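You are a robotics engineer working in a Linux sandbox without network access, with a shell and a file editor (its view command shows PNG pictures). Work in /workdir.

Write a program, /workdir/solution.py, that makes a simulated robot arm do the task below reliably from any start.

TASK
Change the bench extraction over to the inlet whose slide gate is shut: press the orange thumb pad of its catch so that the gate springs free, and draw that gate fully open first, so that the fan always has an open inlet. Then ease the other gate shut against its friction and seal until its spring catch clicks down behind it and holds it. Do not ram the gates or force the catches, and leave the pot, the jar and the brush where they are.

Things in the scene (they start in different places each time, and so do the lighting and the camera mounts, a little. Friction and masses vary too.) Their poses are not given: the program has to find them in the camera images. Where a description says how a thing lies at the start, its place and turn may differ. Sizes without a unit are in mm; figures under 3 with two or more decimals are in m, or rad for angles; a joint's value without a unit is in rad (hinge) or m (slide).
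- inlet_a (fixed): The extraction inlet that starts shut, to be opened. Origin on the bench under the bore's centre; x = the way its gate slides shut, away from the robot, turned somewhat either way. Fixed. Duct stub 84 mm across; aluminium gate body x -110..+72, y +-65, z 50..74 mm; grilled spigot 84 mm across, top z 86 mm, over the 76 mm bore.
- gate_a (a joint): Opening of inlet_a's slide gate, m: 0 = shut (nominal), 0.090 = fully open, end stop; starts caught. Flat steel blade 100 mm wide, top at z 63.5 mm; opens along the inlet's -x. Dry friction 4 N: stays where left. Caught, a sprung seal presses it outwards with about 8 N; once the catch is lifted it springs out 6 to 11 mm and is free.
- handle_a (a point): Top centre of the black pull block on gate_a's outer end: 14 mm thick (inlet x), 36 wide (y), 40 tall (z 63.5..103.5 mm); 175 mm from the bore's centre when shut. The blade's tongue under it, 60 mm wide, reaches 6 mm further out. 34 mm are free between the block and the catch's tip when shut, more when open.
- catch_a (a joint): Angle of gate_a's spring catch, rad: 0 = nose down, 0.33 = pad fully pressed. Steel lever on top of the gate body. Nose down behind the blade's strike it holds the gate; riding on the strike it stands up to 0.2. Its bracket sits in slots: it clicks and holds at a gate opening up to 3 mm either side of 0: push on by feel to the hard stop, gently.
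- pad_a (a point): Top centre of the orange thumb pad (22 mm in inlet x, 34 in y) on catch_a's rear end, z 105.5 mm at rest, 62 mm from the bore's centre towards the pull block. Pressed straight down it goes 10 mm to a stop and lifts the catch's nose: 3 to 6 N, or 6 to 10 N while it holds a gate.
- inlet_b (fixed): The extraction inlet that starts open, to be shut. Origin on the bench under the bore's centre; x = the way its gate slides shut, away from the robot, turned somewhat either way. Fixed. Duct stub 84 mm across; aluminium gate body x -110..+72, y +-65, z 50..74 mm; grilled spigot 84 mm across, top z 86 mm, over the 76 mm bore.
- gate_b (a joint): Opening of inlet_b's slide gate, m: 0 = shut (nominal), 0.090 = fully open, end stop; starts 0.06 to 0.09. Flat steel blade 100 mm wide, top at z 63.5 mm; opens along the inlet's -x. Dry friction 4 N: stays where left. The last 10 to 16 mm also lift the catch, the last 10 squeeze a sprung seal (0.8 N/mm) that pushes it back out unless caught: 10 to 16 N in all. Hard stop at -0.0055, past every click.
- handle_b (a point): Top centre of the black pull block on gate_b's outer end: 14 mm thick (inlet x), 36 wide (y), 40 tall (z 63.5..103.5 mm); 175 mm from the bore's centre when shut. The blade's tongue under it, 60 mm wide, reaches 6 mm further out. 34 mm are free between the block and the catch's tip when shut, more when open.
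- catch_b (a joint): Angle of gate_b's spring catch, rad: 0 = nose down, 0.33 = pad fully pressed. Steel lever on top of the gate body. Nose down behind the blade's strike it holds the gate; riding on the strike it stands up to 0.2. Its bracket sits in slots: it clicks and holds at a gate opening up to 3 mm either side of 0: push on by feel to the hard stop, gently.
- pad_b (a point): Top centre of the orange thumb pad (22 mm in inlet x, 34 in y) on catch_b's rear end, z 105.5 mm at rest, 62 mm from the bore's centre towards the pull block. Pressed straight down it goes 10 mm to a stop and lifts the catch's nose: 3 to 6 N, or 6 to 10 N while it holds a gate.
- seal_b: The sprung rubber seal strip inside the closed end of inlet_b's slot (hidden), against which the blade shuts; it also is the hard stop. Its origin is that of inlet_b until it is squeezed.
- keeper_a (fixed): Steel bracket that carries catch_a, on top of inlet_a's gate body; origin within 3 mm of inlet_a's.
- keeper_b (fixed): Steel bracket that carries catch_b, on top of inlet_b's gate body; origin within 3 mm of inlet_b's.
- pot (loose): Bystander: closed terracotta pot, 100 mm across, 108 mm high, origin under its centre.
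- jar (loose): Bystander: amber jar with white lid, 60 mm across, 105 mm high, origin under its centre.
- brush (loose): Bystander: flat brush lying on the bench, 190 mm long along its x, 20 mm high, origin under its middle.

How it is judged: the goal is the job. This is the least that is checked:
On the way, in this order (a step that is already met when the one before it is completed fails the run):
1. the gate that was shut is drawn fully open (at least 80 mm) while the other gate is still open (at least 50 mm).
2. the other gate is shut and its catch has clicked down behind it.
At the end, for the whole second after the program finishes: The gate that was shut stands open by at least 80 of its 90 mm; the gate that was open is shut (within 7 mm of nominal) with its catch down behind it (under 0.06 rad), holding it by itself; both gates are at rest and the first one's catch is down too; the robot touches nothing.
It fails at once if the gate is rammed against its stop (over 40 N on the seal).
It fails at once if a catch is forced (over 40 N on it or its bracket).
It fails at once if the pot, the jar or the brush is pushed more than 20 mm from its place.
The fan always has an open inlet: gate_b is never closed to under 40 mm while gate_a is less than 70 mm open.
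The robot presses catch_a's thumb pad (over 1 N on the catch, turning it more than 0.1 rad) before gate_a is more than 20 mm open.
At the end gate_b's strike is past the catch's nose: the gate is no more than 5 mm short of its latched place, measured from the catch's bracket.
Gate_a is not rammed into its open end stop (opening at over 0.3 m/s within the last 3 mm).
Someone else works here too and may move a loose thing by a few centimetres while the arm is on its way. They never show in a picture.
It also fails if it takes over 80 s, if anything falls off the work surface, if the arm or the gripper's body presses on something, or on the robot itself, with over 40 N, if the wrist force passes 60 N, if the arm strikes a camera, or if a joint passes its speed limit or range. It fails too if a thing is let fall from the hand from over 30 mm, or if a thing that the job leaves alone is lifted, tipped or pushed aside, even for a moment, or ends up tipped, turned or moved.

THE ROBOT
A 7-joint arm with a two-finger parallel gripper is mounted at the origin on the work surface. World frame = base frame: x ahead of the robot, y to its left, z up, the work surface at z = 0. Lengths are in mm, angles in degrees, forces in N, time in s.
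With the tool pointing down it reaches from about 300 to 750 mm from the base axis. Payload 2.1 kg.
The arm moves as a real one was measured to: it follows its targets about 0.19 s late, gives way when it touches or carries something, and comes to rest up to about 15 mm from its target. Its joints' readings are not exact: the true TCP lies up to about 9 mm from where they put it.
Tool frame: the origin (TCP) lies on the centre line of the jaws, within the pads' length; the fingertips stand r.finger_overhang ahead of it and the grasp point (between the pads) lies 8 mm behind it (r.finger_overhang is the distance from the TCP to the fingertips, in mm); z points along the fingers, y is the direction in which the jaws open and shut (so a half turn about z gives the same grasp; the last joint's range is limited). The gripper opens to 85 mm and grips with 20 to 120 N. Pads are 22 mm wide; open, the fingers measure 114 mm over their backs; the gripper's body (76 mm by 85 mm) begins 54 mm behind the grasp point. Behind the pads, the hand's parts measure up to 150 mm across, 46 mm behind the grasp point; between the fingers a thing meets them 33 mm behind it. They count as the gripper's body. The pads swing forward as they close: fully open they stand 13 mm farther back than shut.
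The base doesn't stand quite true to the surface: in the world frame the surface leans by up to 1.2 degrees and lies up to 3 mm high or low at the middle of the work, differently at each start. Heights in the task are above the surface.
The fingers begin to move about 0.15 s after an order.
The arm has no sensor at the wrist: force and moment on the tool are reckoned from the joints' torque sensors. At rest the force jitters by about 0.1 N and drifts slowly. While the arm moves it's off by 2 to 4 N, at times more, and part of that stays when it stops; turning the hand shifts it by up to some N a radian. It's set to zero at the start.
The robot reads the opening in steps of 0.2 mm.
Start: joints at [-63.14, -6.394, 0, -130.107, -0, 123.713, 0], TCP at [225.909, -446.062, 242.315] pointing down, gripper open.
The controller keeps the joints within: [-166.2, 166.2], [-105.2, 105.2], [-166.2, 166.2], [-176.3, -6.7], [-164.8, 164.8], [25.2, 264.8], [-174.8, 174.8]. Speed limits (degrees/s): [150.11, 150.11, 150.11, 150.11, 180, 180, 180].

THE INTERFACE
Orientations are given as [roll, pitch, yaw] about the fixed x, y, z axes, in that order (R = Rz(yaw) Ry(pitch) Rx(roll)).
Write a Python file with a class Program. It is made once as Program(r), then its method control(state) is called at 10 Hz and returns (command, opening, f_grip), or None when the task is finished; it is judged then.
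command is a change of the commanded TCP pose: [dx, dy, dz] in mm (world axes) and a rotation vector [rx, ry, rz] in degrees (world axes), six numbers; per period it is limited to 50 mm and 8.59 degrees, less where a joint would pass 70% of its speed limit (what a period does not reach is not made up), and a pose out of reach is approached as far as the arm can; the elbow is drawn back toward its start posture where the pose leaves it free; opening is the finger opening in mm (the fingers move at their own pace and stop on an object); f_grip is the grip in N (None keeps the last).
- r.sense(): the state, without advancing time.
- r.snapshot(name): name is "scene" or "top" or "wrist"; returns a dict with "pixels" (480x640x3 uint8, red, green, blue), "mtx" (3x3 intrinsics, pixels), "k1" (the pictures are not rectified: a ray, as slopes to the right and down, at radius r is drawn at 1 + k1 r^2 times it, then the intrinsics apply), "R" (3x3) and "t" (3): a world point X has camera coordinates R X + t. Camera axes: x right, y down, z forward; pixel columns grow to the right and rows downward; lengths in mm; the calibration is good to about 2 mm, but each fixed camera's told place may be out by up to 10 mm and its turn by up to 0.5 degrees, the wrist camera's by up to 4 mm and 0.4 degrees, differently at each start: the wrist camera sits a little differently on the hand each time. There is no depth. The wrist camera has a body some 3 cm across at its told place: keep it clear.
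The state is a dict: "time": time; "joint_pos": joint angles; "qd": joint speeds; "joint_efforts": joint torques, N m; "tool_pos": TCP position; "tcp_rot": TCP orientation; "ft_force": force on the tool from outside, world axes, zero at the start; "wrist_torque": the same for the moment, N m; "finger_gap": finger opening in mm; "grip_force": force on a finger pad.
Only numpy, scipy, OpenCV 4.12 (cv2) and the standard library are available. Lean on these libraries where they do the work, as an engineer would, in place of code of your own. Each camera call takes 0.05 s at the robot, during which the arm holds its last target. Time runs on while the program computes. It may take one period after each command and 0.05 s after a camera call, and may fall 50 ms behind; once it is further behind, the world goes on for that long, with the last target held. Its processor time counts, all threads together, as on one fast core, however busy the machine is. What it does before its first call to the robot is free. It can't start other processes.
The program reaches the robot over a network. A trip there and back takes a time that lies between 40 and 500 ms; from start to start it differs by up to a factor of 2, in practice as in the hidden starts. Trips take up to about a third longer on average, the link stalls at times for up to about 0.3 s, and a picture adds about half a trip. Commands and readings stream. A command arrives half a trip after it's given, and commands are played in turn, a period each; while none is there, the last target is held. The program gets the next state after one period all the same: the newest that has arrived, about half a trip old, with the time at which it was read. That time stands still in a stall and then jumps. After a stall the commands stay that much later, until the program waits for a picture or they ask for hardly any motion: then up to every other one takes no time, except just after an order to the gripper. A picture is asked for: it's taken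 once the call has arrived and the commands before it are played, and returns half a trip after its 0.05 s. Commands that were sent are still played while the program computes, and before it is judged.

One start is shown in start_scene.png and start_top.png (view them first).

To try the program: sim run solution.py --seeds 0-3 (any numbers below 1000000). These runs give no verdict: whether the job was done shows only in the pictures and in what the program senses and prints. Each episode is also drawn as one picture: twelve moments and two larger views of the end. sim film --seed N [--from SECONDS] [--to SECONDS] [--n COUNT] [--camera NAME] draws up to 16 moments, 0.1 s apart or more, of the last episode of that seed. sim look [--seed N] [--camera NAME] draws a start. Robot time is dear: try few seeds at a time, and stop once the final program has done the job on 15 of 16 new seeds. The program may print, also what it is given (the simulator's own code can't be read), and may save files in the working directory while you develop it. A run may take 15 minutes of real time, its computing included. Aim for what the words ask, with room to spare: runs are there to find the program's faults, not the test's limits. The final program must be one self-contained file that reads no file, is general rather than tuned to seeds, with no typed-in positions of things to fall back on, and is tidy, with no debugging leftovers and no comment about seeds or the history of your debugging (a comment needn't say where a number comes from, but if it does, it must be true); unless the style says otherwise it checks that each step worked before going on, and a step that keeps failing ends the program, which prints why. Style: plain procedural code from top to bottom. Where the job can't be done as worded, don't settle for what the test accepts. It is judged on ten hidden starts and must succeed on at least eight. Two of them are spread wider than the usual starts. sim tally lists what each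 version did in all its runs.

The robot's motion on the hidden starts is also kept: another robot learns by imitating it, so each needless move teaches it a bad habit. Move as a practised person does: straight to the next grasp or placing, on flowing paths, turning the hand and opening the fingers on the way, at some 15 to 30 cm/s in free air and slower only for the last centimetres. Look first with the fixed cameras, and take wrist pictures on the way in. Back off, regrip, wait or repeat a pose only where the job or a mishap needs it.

View /workdir/start_scene.png

View /workdir/start_top.png

```bash
cd /workdir; ls -la; sim --help; sim run --help; sim look --help; sim film --help; nproc; python3 -c "import cv2,scipy,numpy;print(cv2.__version__,scipy.__version__,numpy.__version__)"
```

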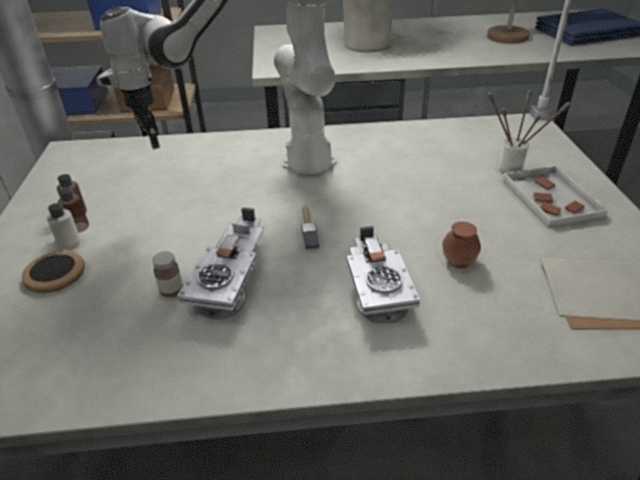

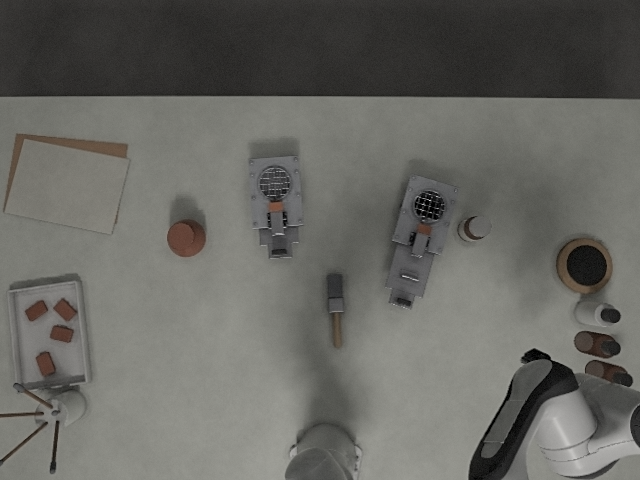

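```text
total 784
drwxr-xr-x  3 agent agent   4096 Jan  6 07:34 .
drwxr-xr-x 23 root  root    4096 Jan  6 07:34 ..
drwxr-xr-x  2 agent agent   4096 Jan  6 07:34 pics
-rw-r--r--  1 agent agent 414109 Jan  1  1970 start_scene.png
-rw-r--r--  1 agent agent 370307 Jan  1  1970 start_top.png
usage: sim [-h] {run,look,film,tally} ...

positional arguments:
  {run,look,film,tally}

options:
  -h, --help            show this help message and exit
usage: sim run [-h] [--seeds SEEDS] [--film] program

positional arguments:
  program

options:
  -h, --help     show this help message and exit
  --seeds SEEDS
  --film
usage: sim look [-h] [--seed SEED] [--camera CAMERA]

options:
  -h, --help       show this help message and exit
  --seed SEED
  --camera CAMERA
usage: sim film [-h] [--seed SEED] [--from START] [--to STOP] [--n N]
                [--camera CAMERA]

options:
  -h, --help       show this help message and exit
  --seed SEED
  --from START
  --to STOP
  --n N
  --camera CAMERA
4
4.12.0 1.16.1 2.3.5
```

```bash
cd /workdir; for s in 1 2 3; do sim look --seed $s; done; sim look --seed 1 --camera wrist; ls -la pics; sim tally
```

```text
picture: /workdir/pics/look_1.png
picture: /workdir/pics/look_2.png
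picture: /workdir/pics/look_3.png
picture: /workdir/pics/look_4.png
total 1576
drwxr-xr-x 2 agent agent   4096 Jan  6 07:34 .
drwxr-xr-x 3 agent agent   4096 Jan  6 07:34 ..
-rw-r--r-- 1 agent agent 406884 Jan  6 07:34 look_1.png
-rw-r--r-- 1 agent agent 403517 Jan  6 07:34 look_2.png
-rw-r--r-- 1 agent agent 402993 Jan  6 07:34 look_3.png
-rw-r--r-- 1 agent agent 381885 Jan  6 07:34 look_4.png
no runs yet
```

View /workdir/pics/look_1.png

View /workdir/pics/look_4.png

```bash
cd /workdir; for s in 1 2 3 4 5 6 7 8 9 10 11 12; do sim look --seed $s --camera top; done; python3 -c "
import cv2,numpy as np
ims=[cv2.imread(f'pics/look_{i}.png') for i in range(5,17)]
print(ims[0].shape)
cv2.imwrite('m.png',np.vstack([np.hstack([im[80:400,100:580] for im in ims[i:i+4]]) for i in (0,4,8)]))
im=cv2.imread('start_top.png');cv2.imwrite('z.png',cv2.resize(im[130:330,230:500],None,fx=5,fy=5,interpolation=cv2.INTER_CUBIC))
im=cv2.imread('start_scene.png');cv2.imwrite('z2.png',cv2.resize(im[180:340,150:440],None,fx=5,fy=5,interpolation=cv2.INTER_CUBIC))
"
```

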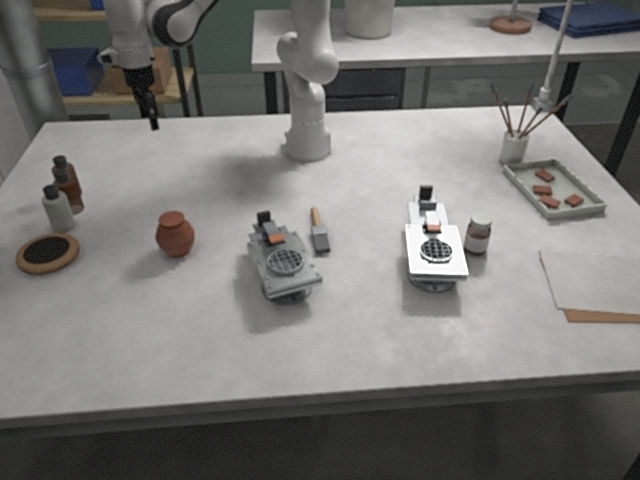

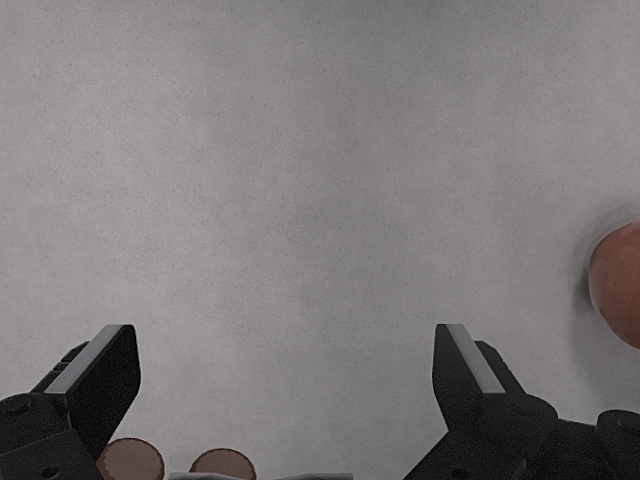

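```text
picture: /workdir/pics/look_5.png
picture: /workdir/pics/look_6.png
picture: /workdir/pics/look_7.png
picture: /workdir/pics/look_8.png
picture: /workdir/pics/look_9.png
picture: /workdir/pics/look_10.png
picture: /workdir/pics/look_11.png
picture: /workdir/pics/look_12.png
picture: /workdir/pics/look_13.png
picture: /workdir/pics/look_14.png
picture: /workdir/pics/look_15.png
picture: /workdir/pics/look_16.png
(480, 640, 3)
```

View /workdir/m.png

View /workdir/z.png

View /workdir/z2.png

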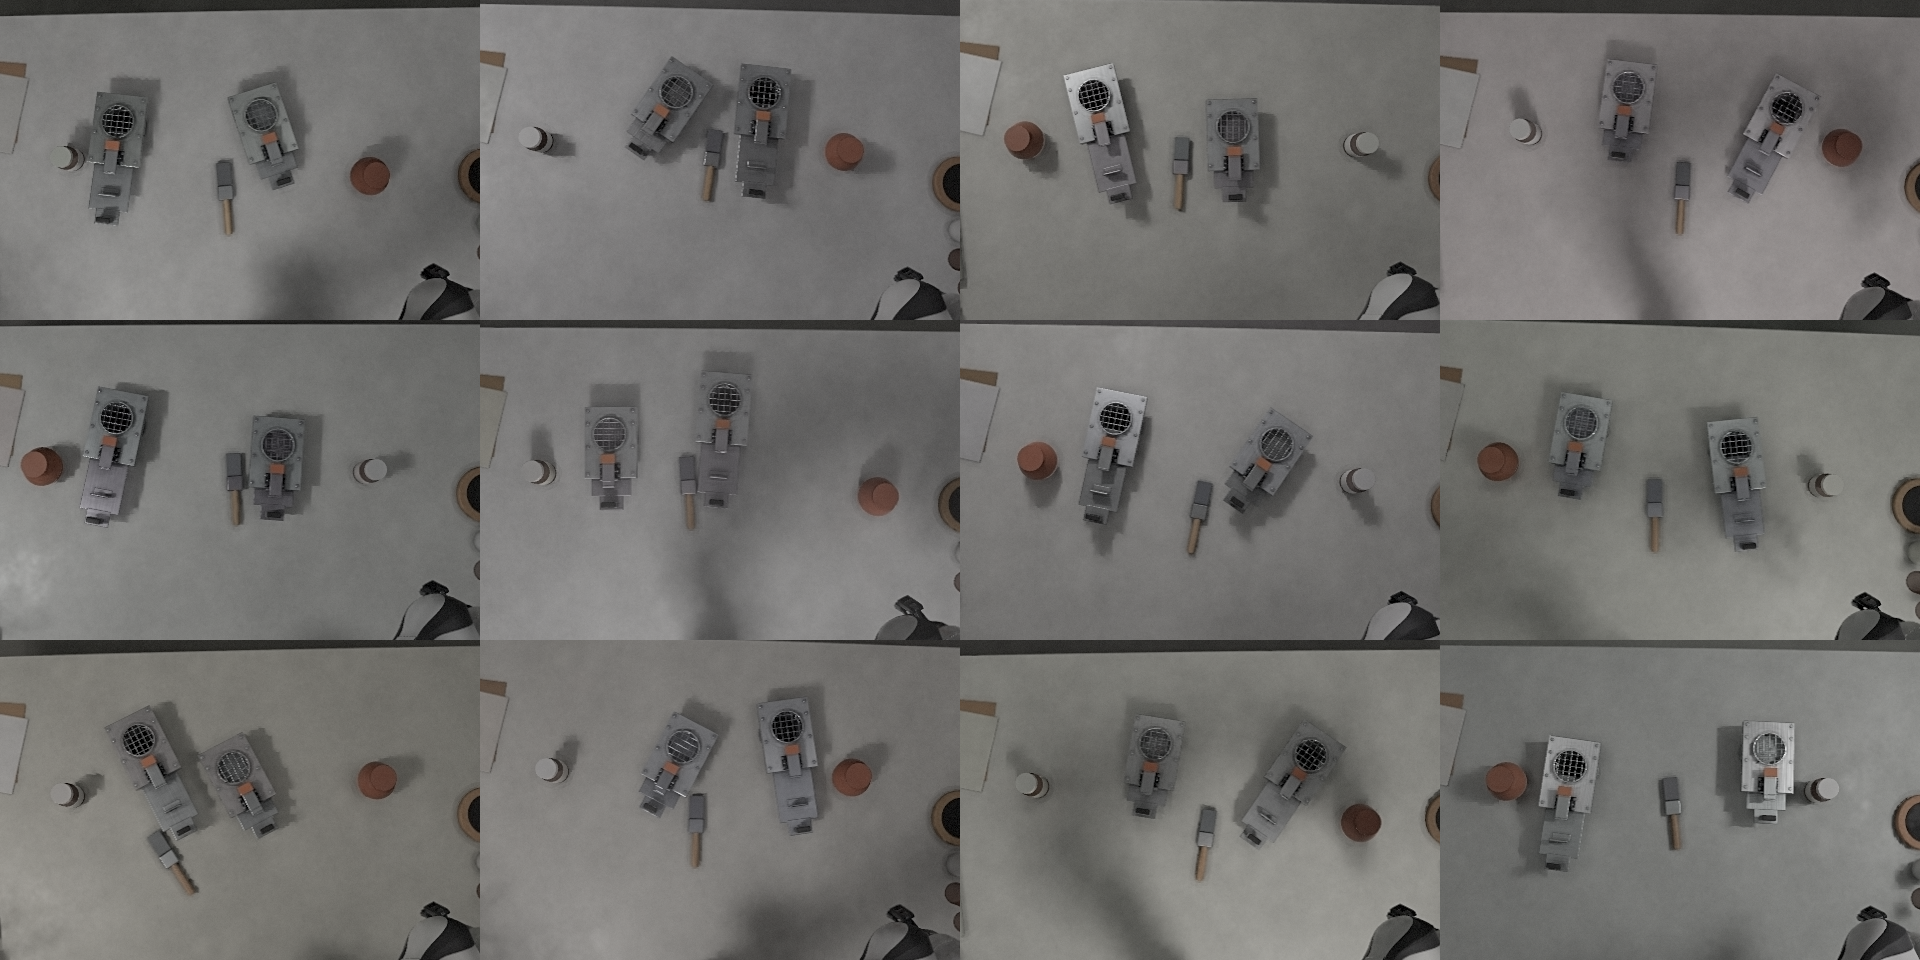

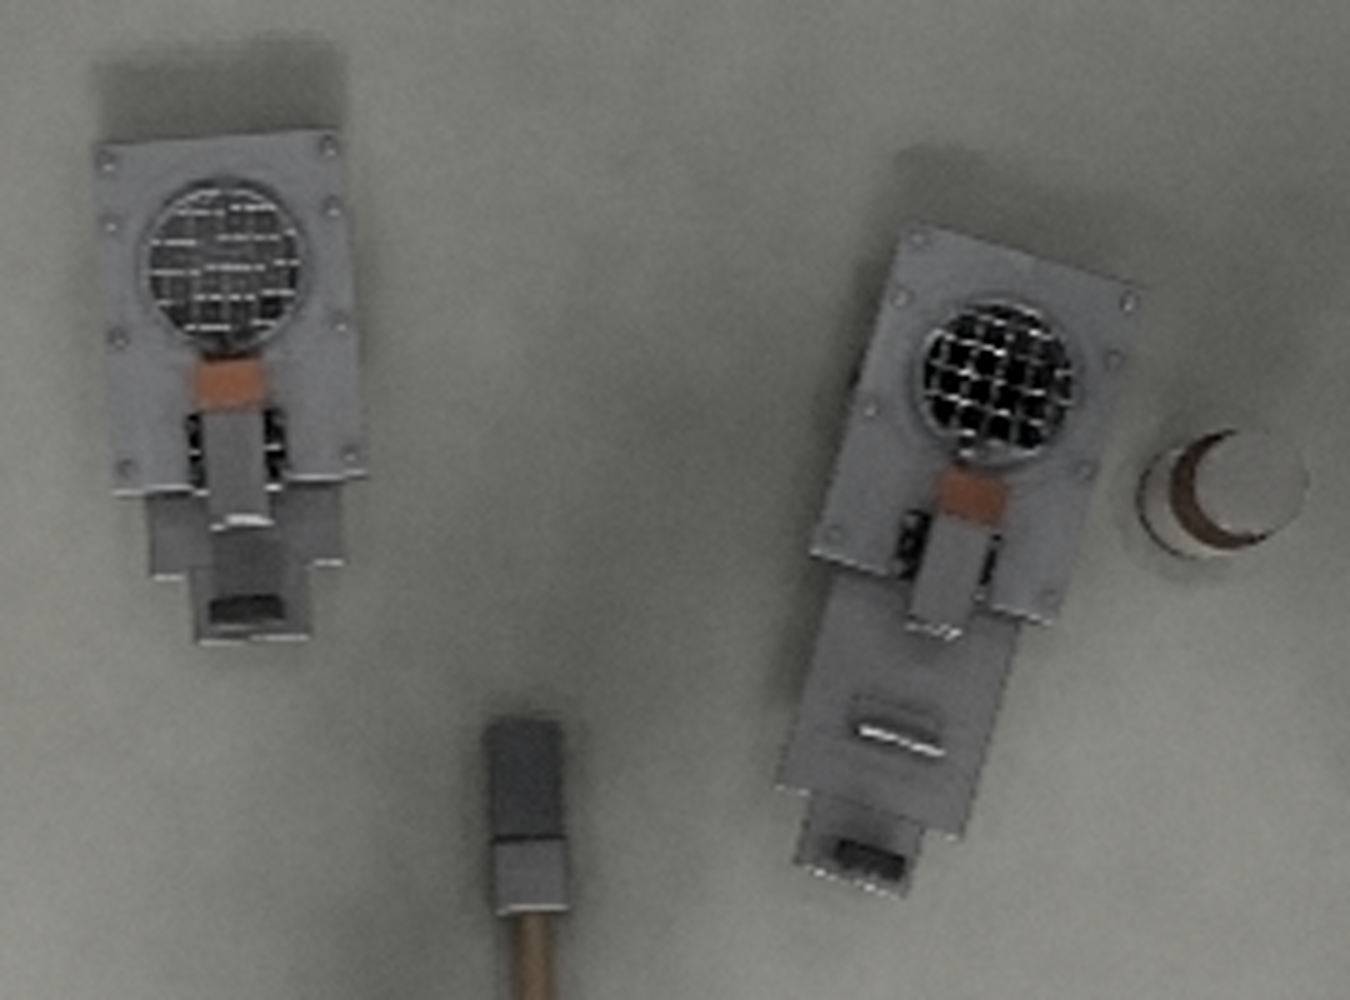

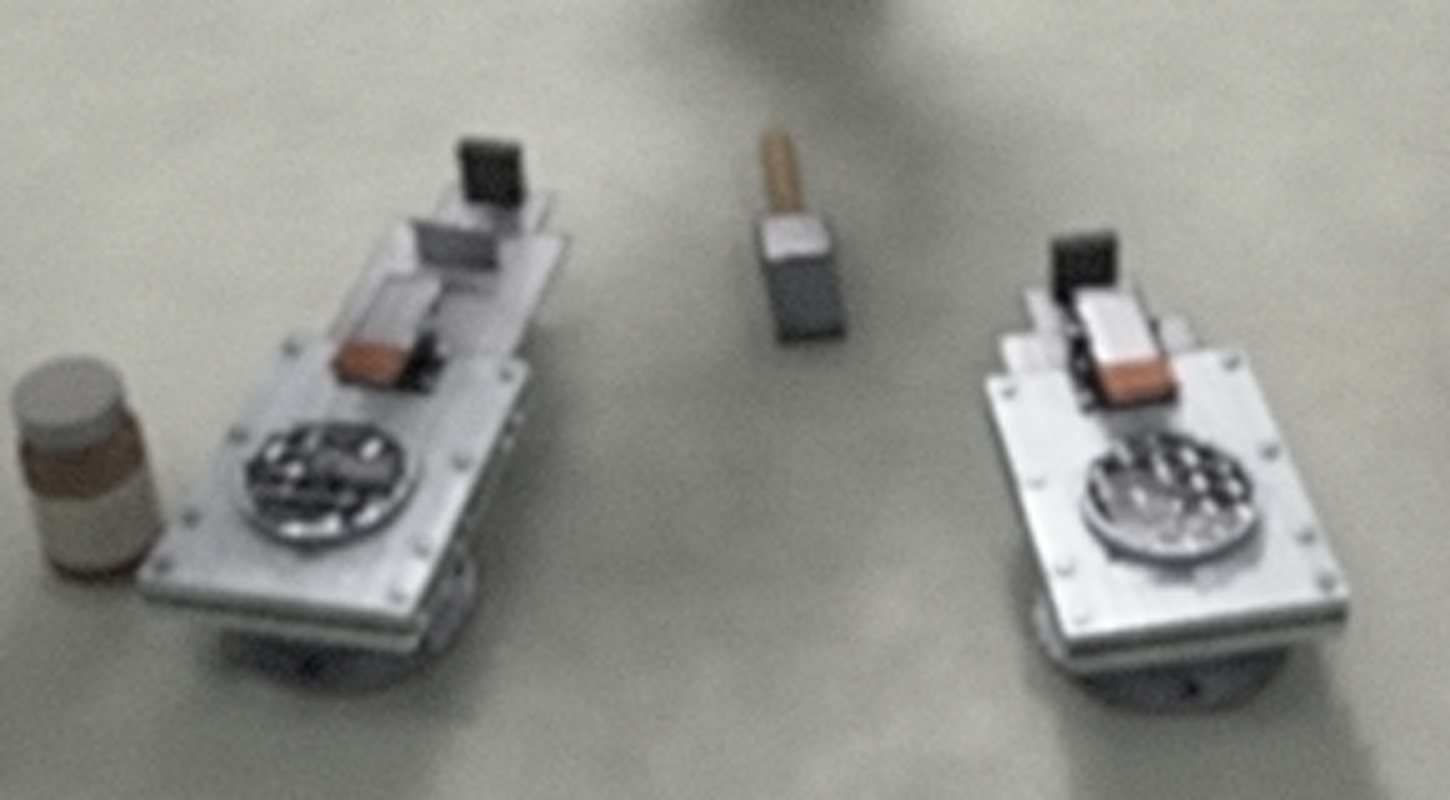

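```bash
cd /workdir; mkdir -p data; cat > grab.py <<'E'
import numpy as np, pickle, time, os
class Program:
    def __init__(s,r):
        s.r=r
    def control(s,st):
        r=s.r
        d={'state':st,'over':r.finger_overhang}
        for n in ('top','scene','wrist'):
            d[n]=r.snapshot(n); print(n, r.sense()['time'])
        np.set_printoptions(precision=3,suppress=True)
        k=len(os.listdir('/workdir/data'))
        fn='/workdir/data/g_%d.pkl'%(time.time()*1000)
        pickle.dump(d,open(fn,'wb'))
        print(fn, st, r.finger_overhang)
        for n in ('top','scene','wrist'):
            c=d[n]; print(n,c['mtx'],c['k1'],c['R'],-np.array(c['R']).T@c['t'],c.keys())
        return None
E
time sim run grab.py --seeds 1-2
```

```text
seed 1: ran (2.07 s)
  peaks (forces smoothed over 0.04 s; joint_speed as a share of its limit): {'wrist_N': 0.04, 'joint_speed': 0.0}
  printed:
    top 0.175
    scene 0.4417
    wrist 0.7083
    /workdir/data/g_1799220919701.pkl {'time': 0.0, 'joint_pos': array([ -63.14 ,   -6.259,    0.   , -130.12 ,    0.   ,  123.723,
             -0.   ]), 'qd': array([-0.173,  0.002,  0.196,  0.183,  0.111,  0.177,  0.138]), 'joint_efforts': array([  0.371, -26.781,   0.369,  23.27 ,   0.717,   2.499,   0.078]), 'tool_pos': array([ 225.791, -445.826,  241.05 ]), 'tcp_rot': array([-180.   ,    0.138,  -63.14 ]), 'ft_force': array([0., 0., 0.]), 'wrist_torque': array([ 0.003, -0.008,  0.002]), 'grip_force': 0.0, 'finger_gap': 85.491} 11.0
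    top [[465.93    0.    324.052]
     [  0.    465.93  235.45 ]
     [  0.      0.      1.   ]] -0.023984819515656227 [[-0.02  -1.    -0.004]
     [-0.997  0.02  -0.069]
     [ 0.069  0.002 -0.998]] [ 456.98    12.502 1246.53 ] dict_keys(['pixels', 'mtx', 'k1', 'R', 't'])
    scene [[537.328   0.    328.292]
     [  0.    537.328 228.889]
     [  0.      0.      1.   ]] 0.01892710898162582 [[ 0.09   0.996  0.007]
     [ 0.602 -0.049 -0.797]
     [-0.793  0.076 -0.604]] [1613.872  -83.695  895.789] dict_keys(['pixels', 'mtx', 'k1', 'R', 't'])
    wrist [[499.174   0.    320.306]
     [  0.    499.174 237.75 ]
     [  0.      0.      1.   ]] -0.053678957889513365 [[ 0.892  0.451 -0.001]
     [ 0.434 -0.859  0.272]
     [ 0.122 -0.243 -0.962]] [ 200.674 -380.704  371.29 ] dict_keys(['pixels', 'mtx', 'k1', 'R', 't'])
seed 2: ran (2.02 s)
  peaks (forces smoothed over 0.04 s; joint_speed as a share of its limit): {'wrist_N': 0.07, 'joint_speed': 0.0}
  printed:
    top 0.2333
    scene 0.4417
    wrist 0.65
    /workdir/data/g_1799220919327.pkl {'time': 0.0, 'joint_pos': array([ -63.139,   -6.259,    0.   , -130.12 ,   -0.   ,  123.723,
              0.   ]), 'qd': array([ 0.127,  0.054,  0.133, -0.159,  0.106,  0.045,  0.05 ]), 'joint_efforts': array([ -0.298, -26.721,  -0.44 ,  23.244,   0.678,   2.492,   0.022]), 'tool_pos': array([ 225.796, -445.827,  241.047]), 'tcp_rot': array([180.   ,   0.138, -63.139]), 'ft_force': array([0., 0., 0.]), 'wrist_torque': array([ 0.001,  0.004, -0.002]), 'grip_force': 0.0, 'finger_gap': 85.491} 11.0
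    top [[465.93    0.    324.052]
     [  0.    465.93  235.45 ]
     [  0.      0.      1.   ]] -0.023984819515656227 [[ 0.014 -1.     0.011]
     [-0.996 -0.015 -0.086]
     [ 0.086 -0.01  -0.996]] [ 446.862    8.77  1254.223] dict_keys(['pixels', 'mtx', 'k1', 'R', 't'])
    scene [[537.328   0.    328.292]
     [  0.    537.328 228.889]
     [  0.      0.      1.   ]] 0.01892710898162582 [[ 0.065  0.998 -0.001]
     [ 0.628 -0.041 -0.777]
     [-0.775  0.05  -0.629]] [1609.092  -68.087  939.814] dict_keys(['pixels', 'mtx', 'k1', 'R', 't'])
    wrist [[499.174   0.    320.306]
     [  0.    499.174 237.75 ]
     [  0.      0.      1.   ]] -0.053678957889513365 [[ 0.892  0.451 -0.001]
     [ 0.434 -0.859  0.272]
     [ 0.122 -0.243 -0.962]] [ 200.669 -380.714  371.287] dict_keys(['pixels', 'mtx', 'k1', 'R', 't'])
2 run

real	0m3.366s
user	0m0.028s
sys	0m0.005s
```

```bash
cd /workdir; rm data/*; cat > grab.py <<'E'
import pickle, time, os
class Program:
    def __init__(s,r): s.r=r
    def control(s,st):
        d={n:s.r.snapshot(n) for n in ('top','scene','wrist')}; d['state']=st
        fn='/workdir/data/g_%d.pkl'%(abs(d['top']['t'][0]*1e5))
        pickle.dump(d,open(fn,'wb')); print(fn)
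        return None
E
sim run grab.py --seeds 1-12 > o.txt; python3 - <<'E'
import re,os
for s,f in re.findall(r'seed (\d+):.*?(/workdir/data/g_\d+.pkl)',open('o.txt').read(),re.S): os.rename(f,f'data/fix_{s}.pkl')
import pickle,cv2,numpy as np
ims=[pickle.load(open(f'data/fix_{i}.pkl','rb'))['scene']['pixels'][...,::-1] for i in range(1,13)]
cv2.imwrite('m.png',np.vstack([np.hstack([cv2.resize(im[150:370,120:520],None,fx=1.6,fy=1.6) for im in ims[i:i+3]]) for i in (0,3,6,9)]))
E
```

View /workdir/m.png

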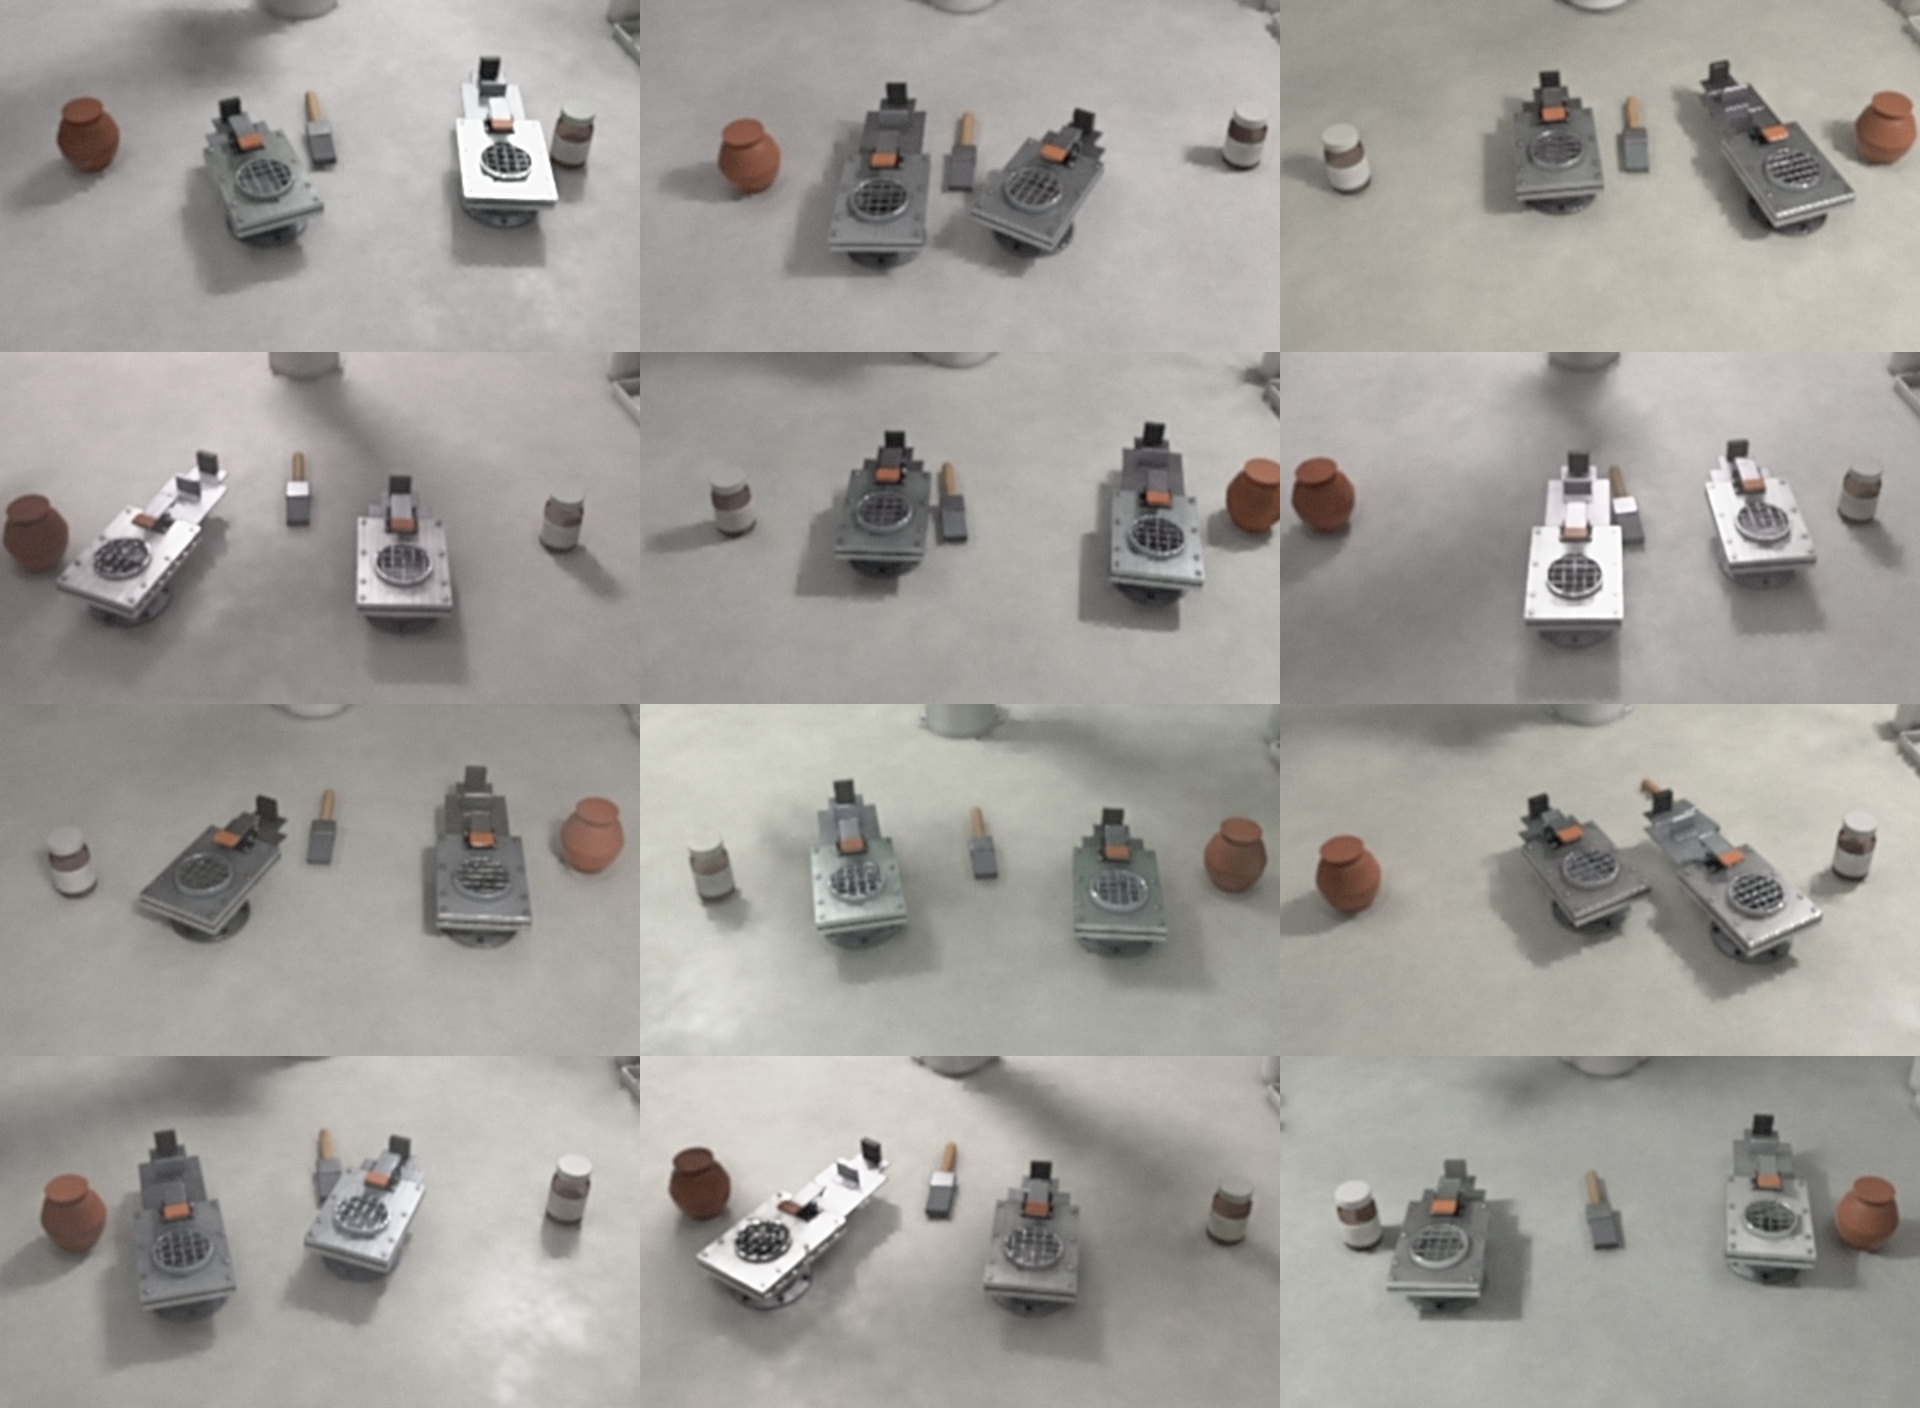

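```bash
cd /workdir; cat > vis.py <<'E'
import numpy as np, cv2
from scipy.ndimage import map_coordinates
PAD=np.array([-62.,0,105.5])
def project(cam,P):
    c=P@np.asarray(cam['R']).T+cam['t']
    s=c[...,:2]/c[...,2:]
    s=s*(1+cam['k1']*(s*s).sum(-1,keepdims=True))
    K=np.asarray(cam['mtx'])
    return s*[K[0,0],K[1,1]]+K[:2,2]
def backproject(cam,px,z):
    px=np.asarray(px,float)
    s=cv2.undistortPoints(px.reshape(-1,1,2),np.asarray(cam['mtx']),np.array([cam['k1'],0,0,0])).reshape(-1,2)
    R=np.asarray(cam['R']); o=-R.T@cam['t']
    d=np.c_[s,np.ones(len(s))]@R
    return (o+d*((z-o[2])/d[:,2:])).reshape(px.shape[:-1]+(3,))
def orange(cam):
    im=cv2.GaussianBlur(cam['pixels'],(0,0),0.7).astype(np.float32)
    return (im[...,0]-(im[...,1]+im[...,2])/2)/(im[...,0]+20)
def blobs(cam,th=0.2):
    o=orange(cam)
    n,lab,st,cen=cv2.connectedComponentsWithStats((o>th).astype(np.uint8))
    out=[]
    for i in range(1,n):
        if st[i,4]<15: continue
        x,y,w,h,a=st[i]
        yy,xx=np.nonzero(lab[y:y+h,x:x+w]==i)
        P=backproject(cam,np.c_[xx+x,yy+y],PAD[2])
        ev=np.sqrt(12*np.linalg.eigvalsh(np.cov(P[:,:2].T)))
        out.append((P.mean(0),ev,o[yy+y,xx+x].mean()))
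    return out
if __name__=='__main__':
    import pickle
    np.set_printoptions(precision=1,suppress=True)
    for s in range(1,13):
        d=pickle.load(open(f'data/fix_{s}.pkl','rb'))
        for n in ('top','scene'):
            print(s,n,[f'{p[:2]}{e}{m:.2f}' for p,e,m in blobs(d[n]) if 250<p[0]<900 and abs(p[1])<520])
E
python3 vis.py
```

```text
1 top ['[578.4 -97. ][21.4 31.2]0.28', '[568.3 289.8][22.6 33.3]0.29', '[ 478.7 -340.4][76.4 82.1]0.31']
1 scene ['[ 564.8 -352.9][ 70.9 163.6]0.33', '[592.9 269.1][19.3 31.2]0.22', '[ 603.4 -113.4][29.7 37.2]0.29']
2 top ['[657.  104.9][21.7 33. ]0.28', '[ 649.6 -148.5][23.4 32.8]0.28', '[ 561.3 -349.7][76.  82.4]0.30']
2 scene ['[584.9 -13.9][11.1 55.6]0.22', '[ 627.5 -338.5][ 71.9 152.3]0.34', '[650.6 113. ][30.5 42.9]0.31', '[ 648.9 -138.9][32.7 39.8]0.30']
3 top ['[609.9 235.3][22.5 28. ]0.27', '[550.5 417.1][72.9 81.5]0.27', '[ 534.2 -104.9][23.  30.8]0.29']
3 scene ['[615.9 409.3][ 72.4 158.7]0.33', '[552.1  22.9][11.9 53.4]0.22', '[ 547.1 -100.4][37.8 41.3]0.31', '[614.6 234.5][26.8 44.2]0.30']
4 top ['[655.2 117.8][23.2 31.2]0.29', '[ 612.5 -262.4][22.  30.2]0.28', '[ 564.5 -420.3][74.7 83.2]0.29']
4 scene ['[ 616.5 -428.2][ 67.8 147.2]0.23', '[ 606.7 -267.4][17.  26.3]0.24', '[647.8 117.2][20.9 34.7]0.25']
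5 top ['[619.7 277.4][21.5 32.1]0.29', '[560.1 443. ][76.8 86. ]0.29', '[ 543.6 -130.7][22.4 33.2]0.29']
5 scene ['[610.9 430. ][ 73.2 168.4]0.34', '[ 548.2 -137.4][34.1 41.1]0.31', '[613.1 272.2][31.2 40.4]0.30']
6 top ['[674.  -51.3][20.3 28.6]0.26', '[583.6 229.7][20.4 30.8]0.26', '[ 498.8 -433.9][74.4 82.4]0.27']
6 scene ['[ 569.7 -428.5][ 71.6 164.7]0.34', '[590.9 229.6][21.  28.6]0.24']
7 top ['[613.9 206.3][22.8 29. ]0.27', '[562.  380.6][76.4 83.6]0.30', '[ 569.3 -174.8][23.5 30.3]0.28']
7 scene ['[607.8 386.2][ 70.7 164.3]0.28', '[ 563.4 -164.4][29.9 38.9]0.29', '[599.3 217.4][28.9 39.4]0.29']
8 top ['[563.2 393.7][78.7 83.2]0.30', '[605.1 207.2][20.8 30.5]0.28', '[ 553.6 -199.4][20.1 29.6]0.27']
8 scene ['[648. 380.][ 68.9 157. ]0.26', '[ 574.2 -194.9][20.1 30.4]0.24', '[627.5 204.6][24.8 34. ]0.26']
9 top ['[643.8 191.7][23.5 32.7]0.29', '[ 579.4 -374.3][76.7 84.9]0.30', '[569.5 -46.5][22.7 34.5]0.29']
9 scene ['[443.1  89.5][ 8.2 23. ]0.21', '[561.1 -47.4][30.4 42.2]0.30', '[ 633.6 -369.3][ 72.3 157.3]0.32', '[635.8 190. ][25.6 41.1]0.30']
10 top ['[ 639.2 -222.5][21.4 31.1]0.29', '[ 572.2 -371.3][77.5 83.3]0.31', '[586.8  76.6][21.7 30.6]0.28']
10 scene ['[593.8  87.3][23.7 30.5]0.25', '[ 642.  -361.4][ 70.4 148. ]0.27', '[ 650.  -213.3][28.4 36.5]0.28']
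11 top ['[605.  101.8][23.2 32.3]0.29', '[ 584.8 -267.8][21.9 32.1]0.29', '[ 462.2 -415.7][71.6 81.7]0.28', '[370.4 -23.7][ 6.9 48.1]0.21']
11 scene ['[484.7 -33.9][12.3 56.3]0.23', '[ 530. -421.][ 69.1 156.3]0.29', '[ 594.7 -273.6][15.2 34.4]0.24', '[614.8  93.6][25.8 37.7]0.29']
12 top ['[572.3 389. ][75.5 82.9]0.29', '[ 597.7 -257.9][18.2 29.3]0.27', '[548.3 247.3][19.3 29.7]0.28']
12 scene ['[569.3 237. ][24.8 34.4]0.26', '[649.2 369.7][ 71.3 148.7]0.31', '[ 608.6 -260.3][32.4 41.1]0.30']
```

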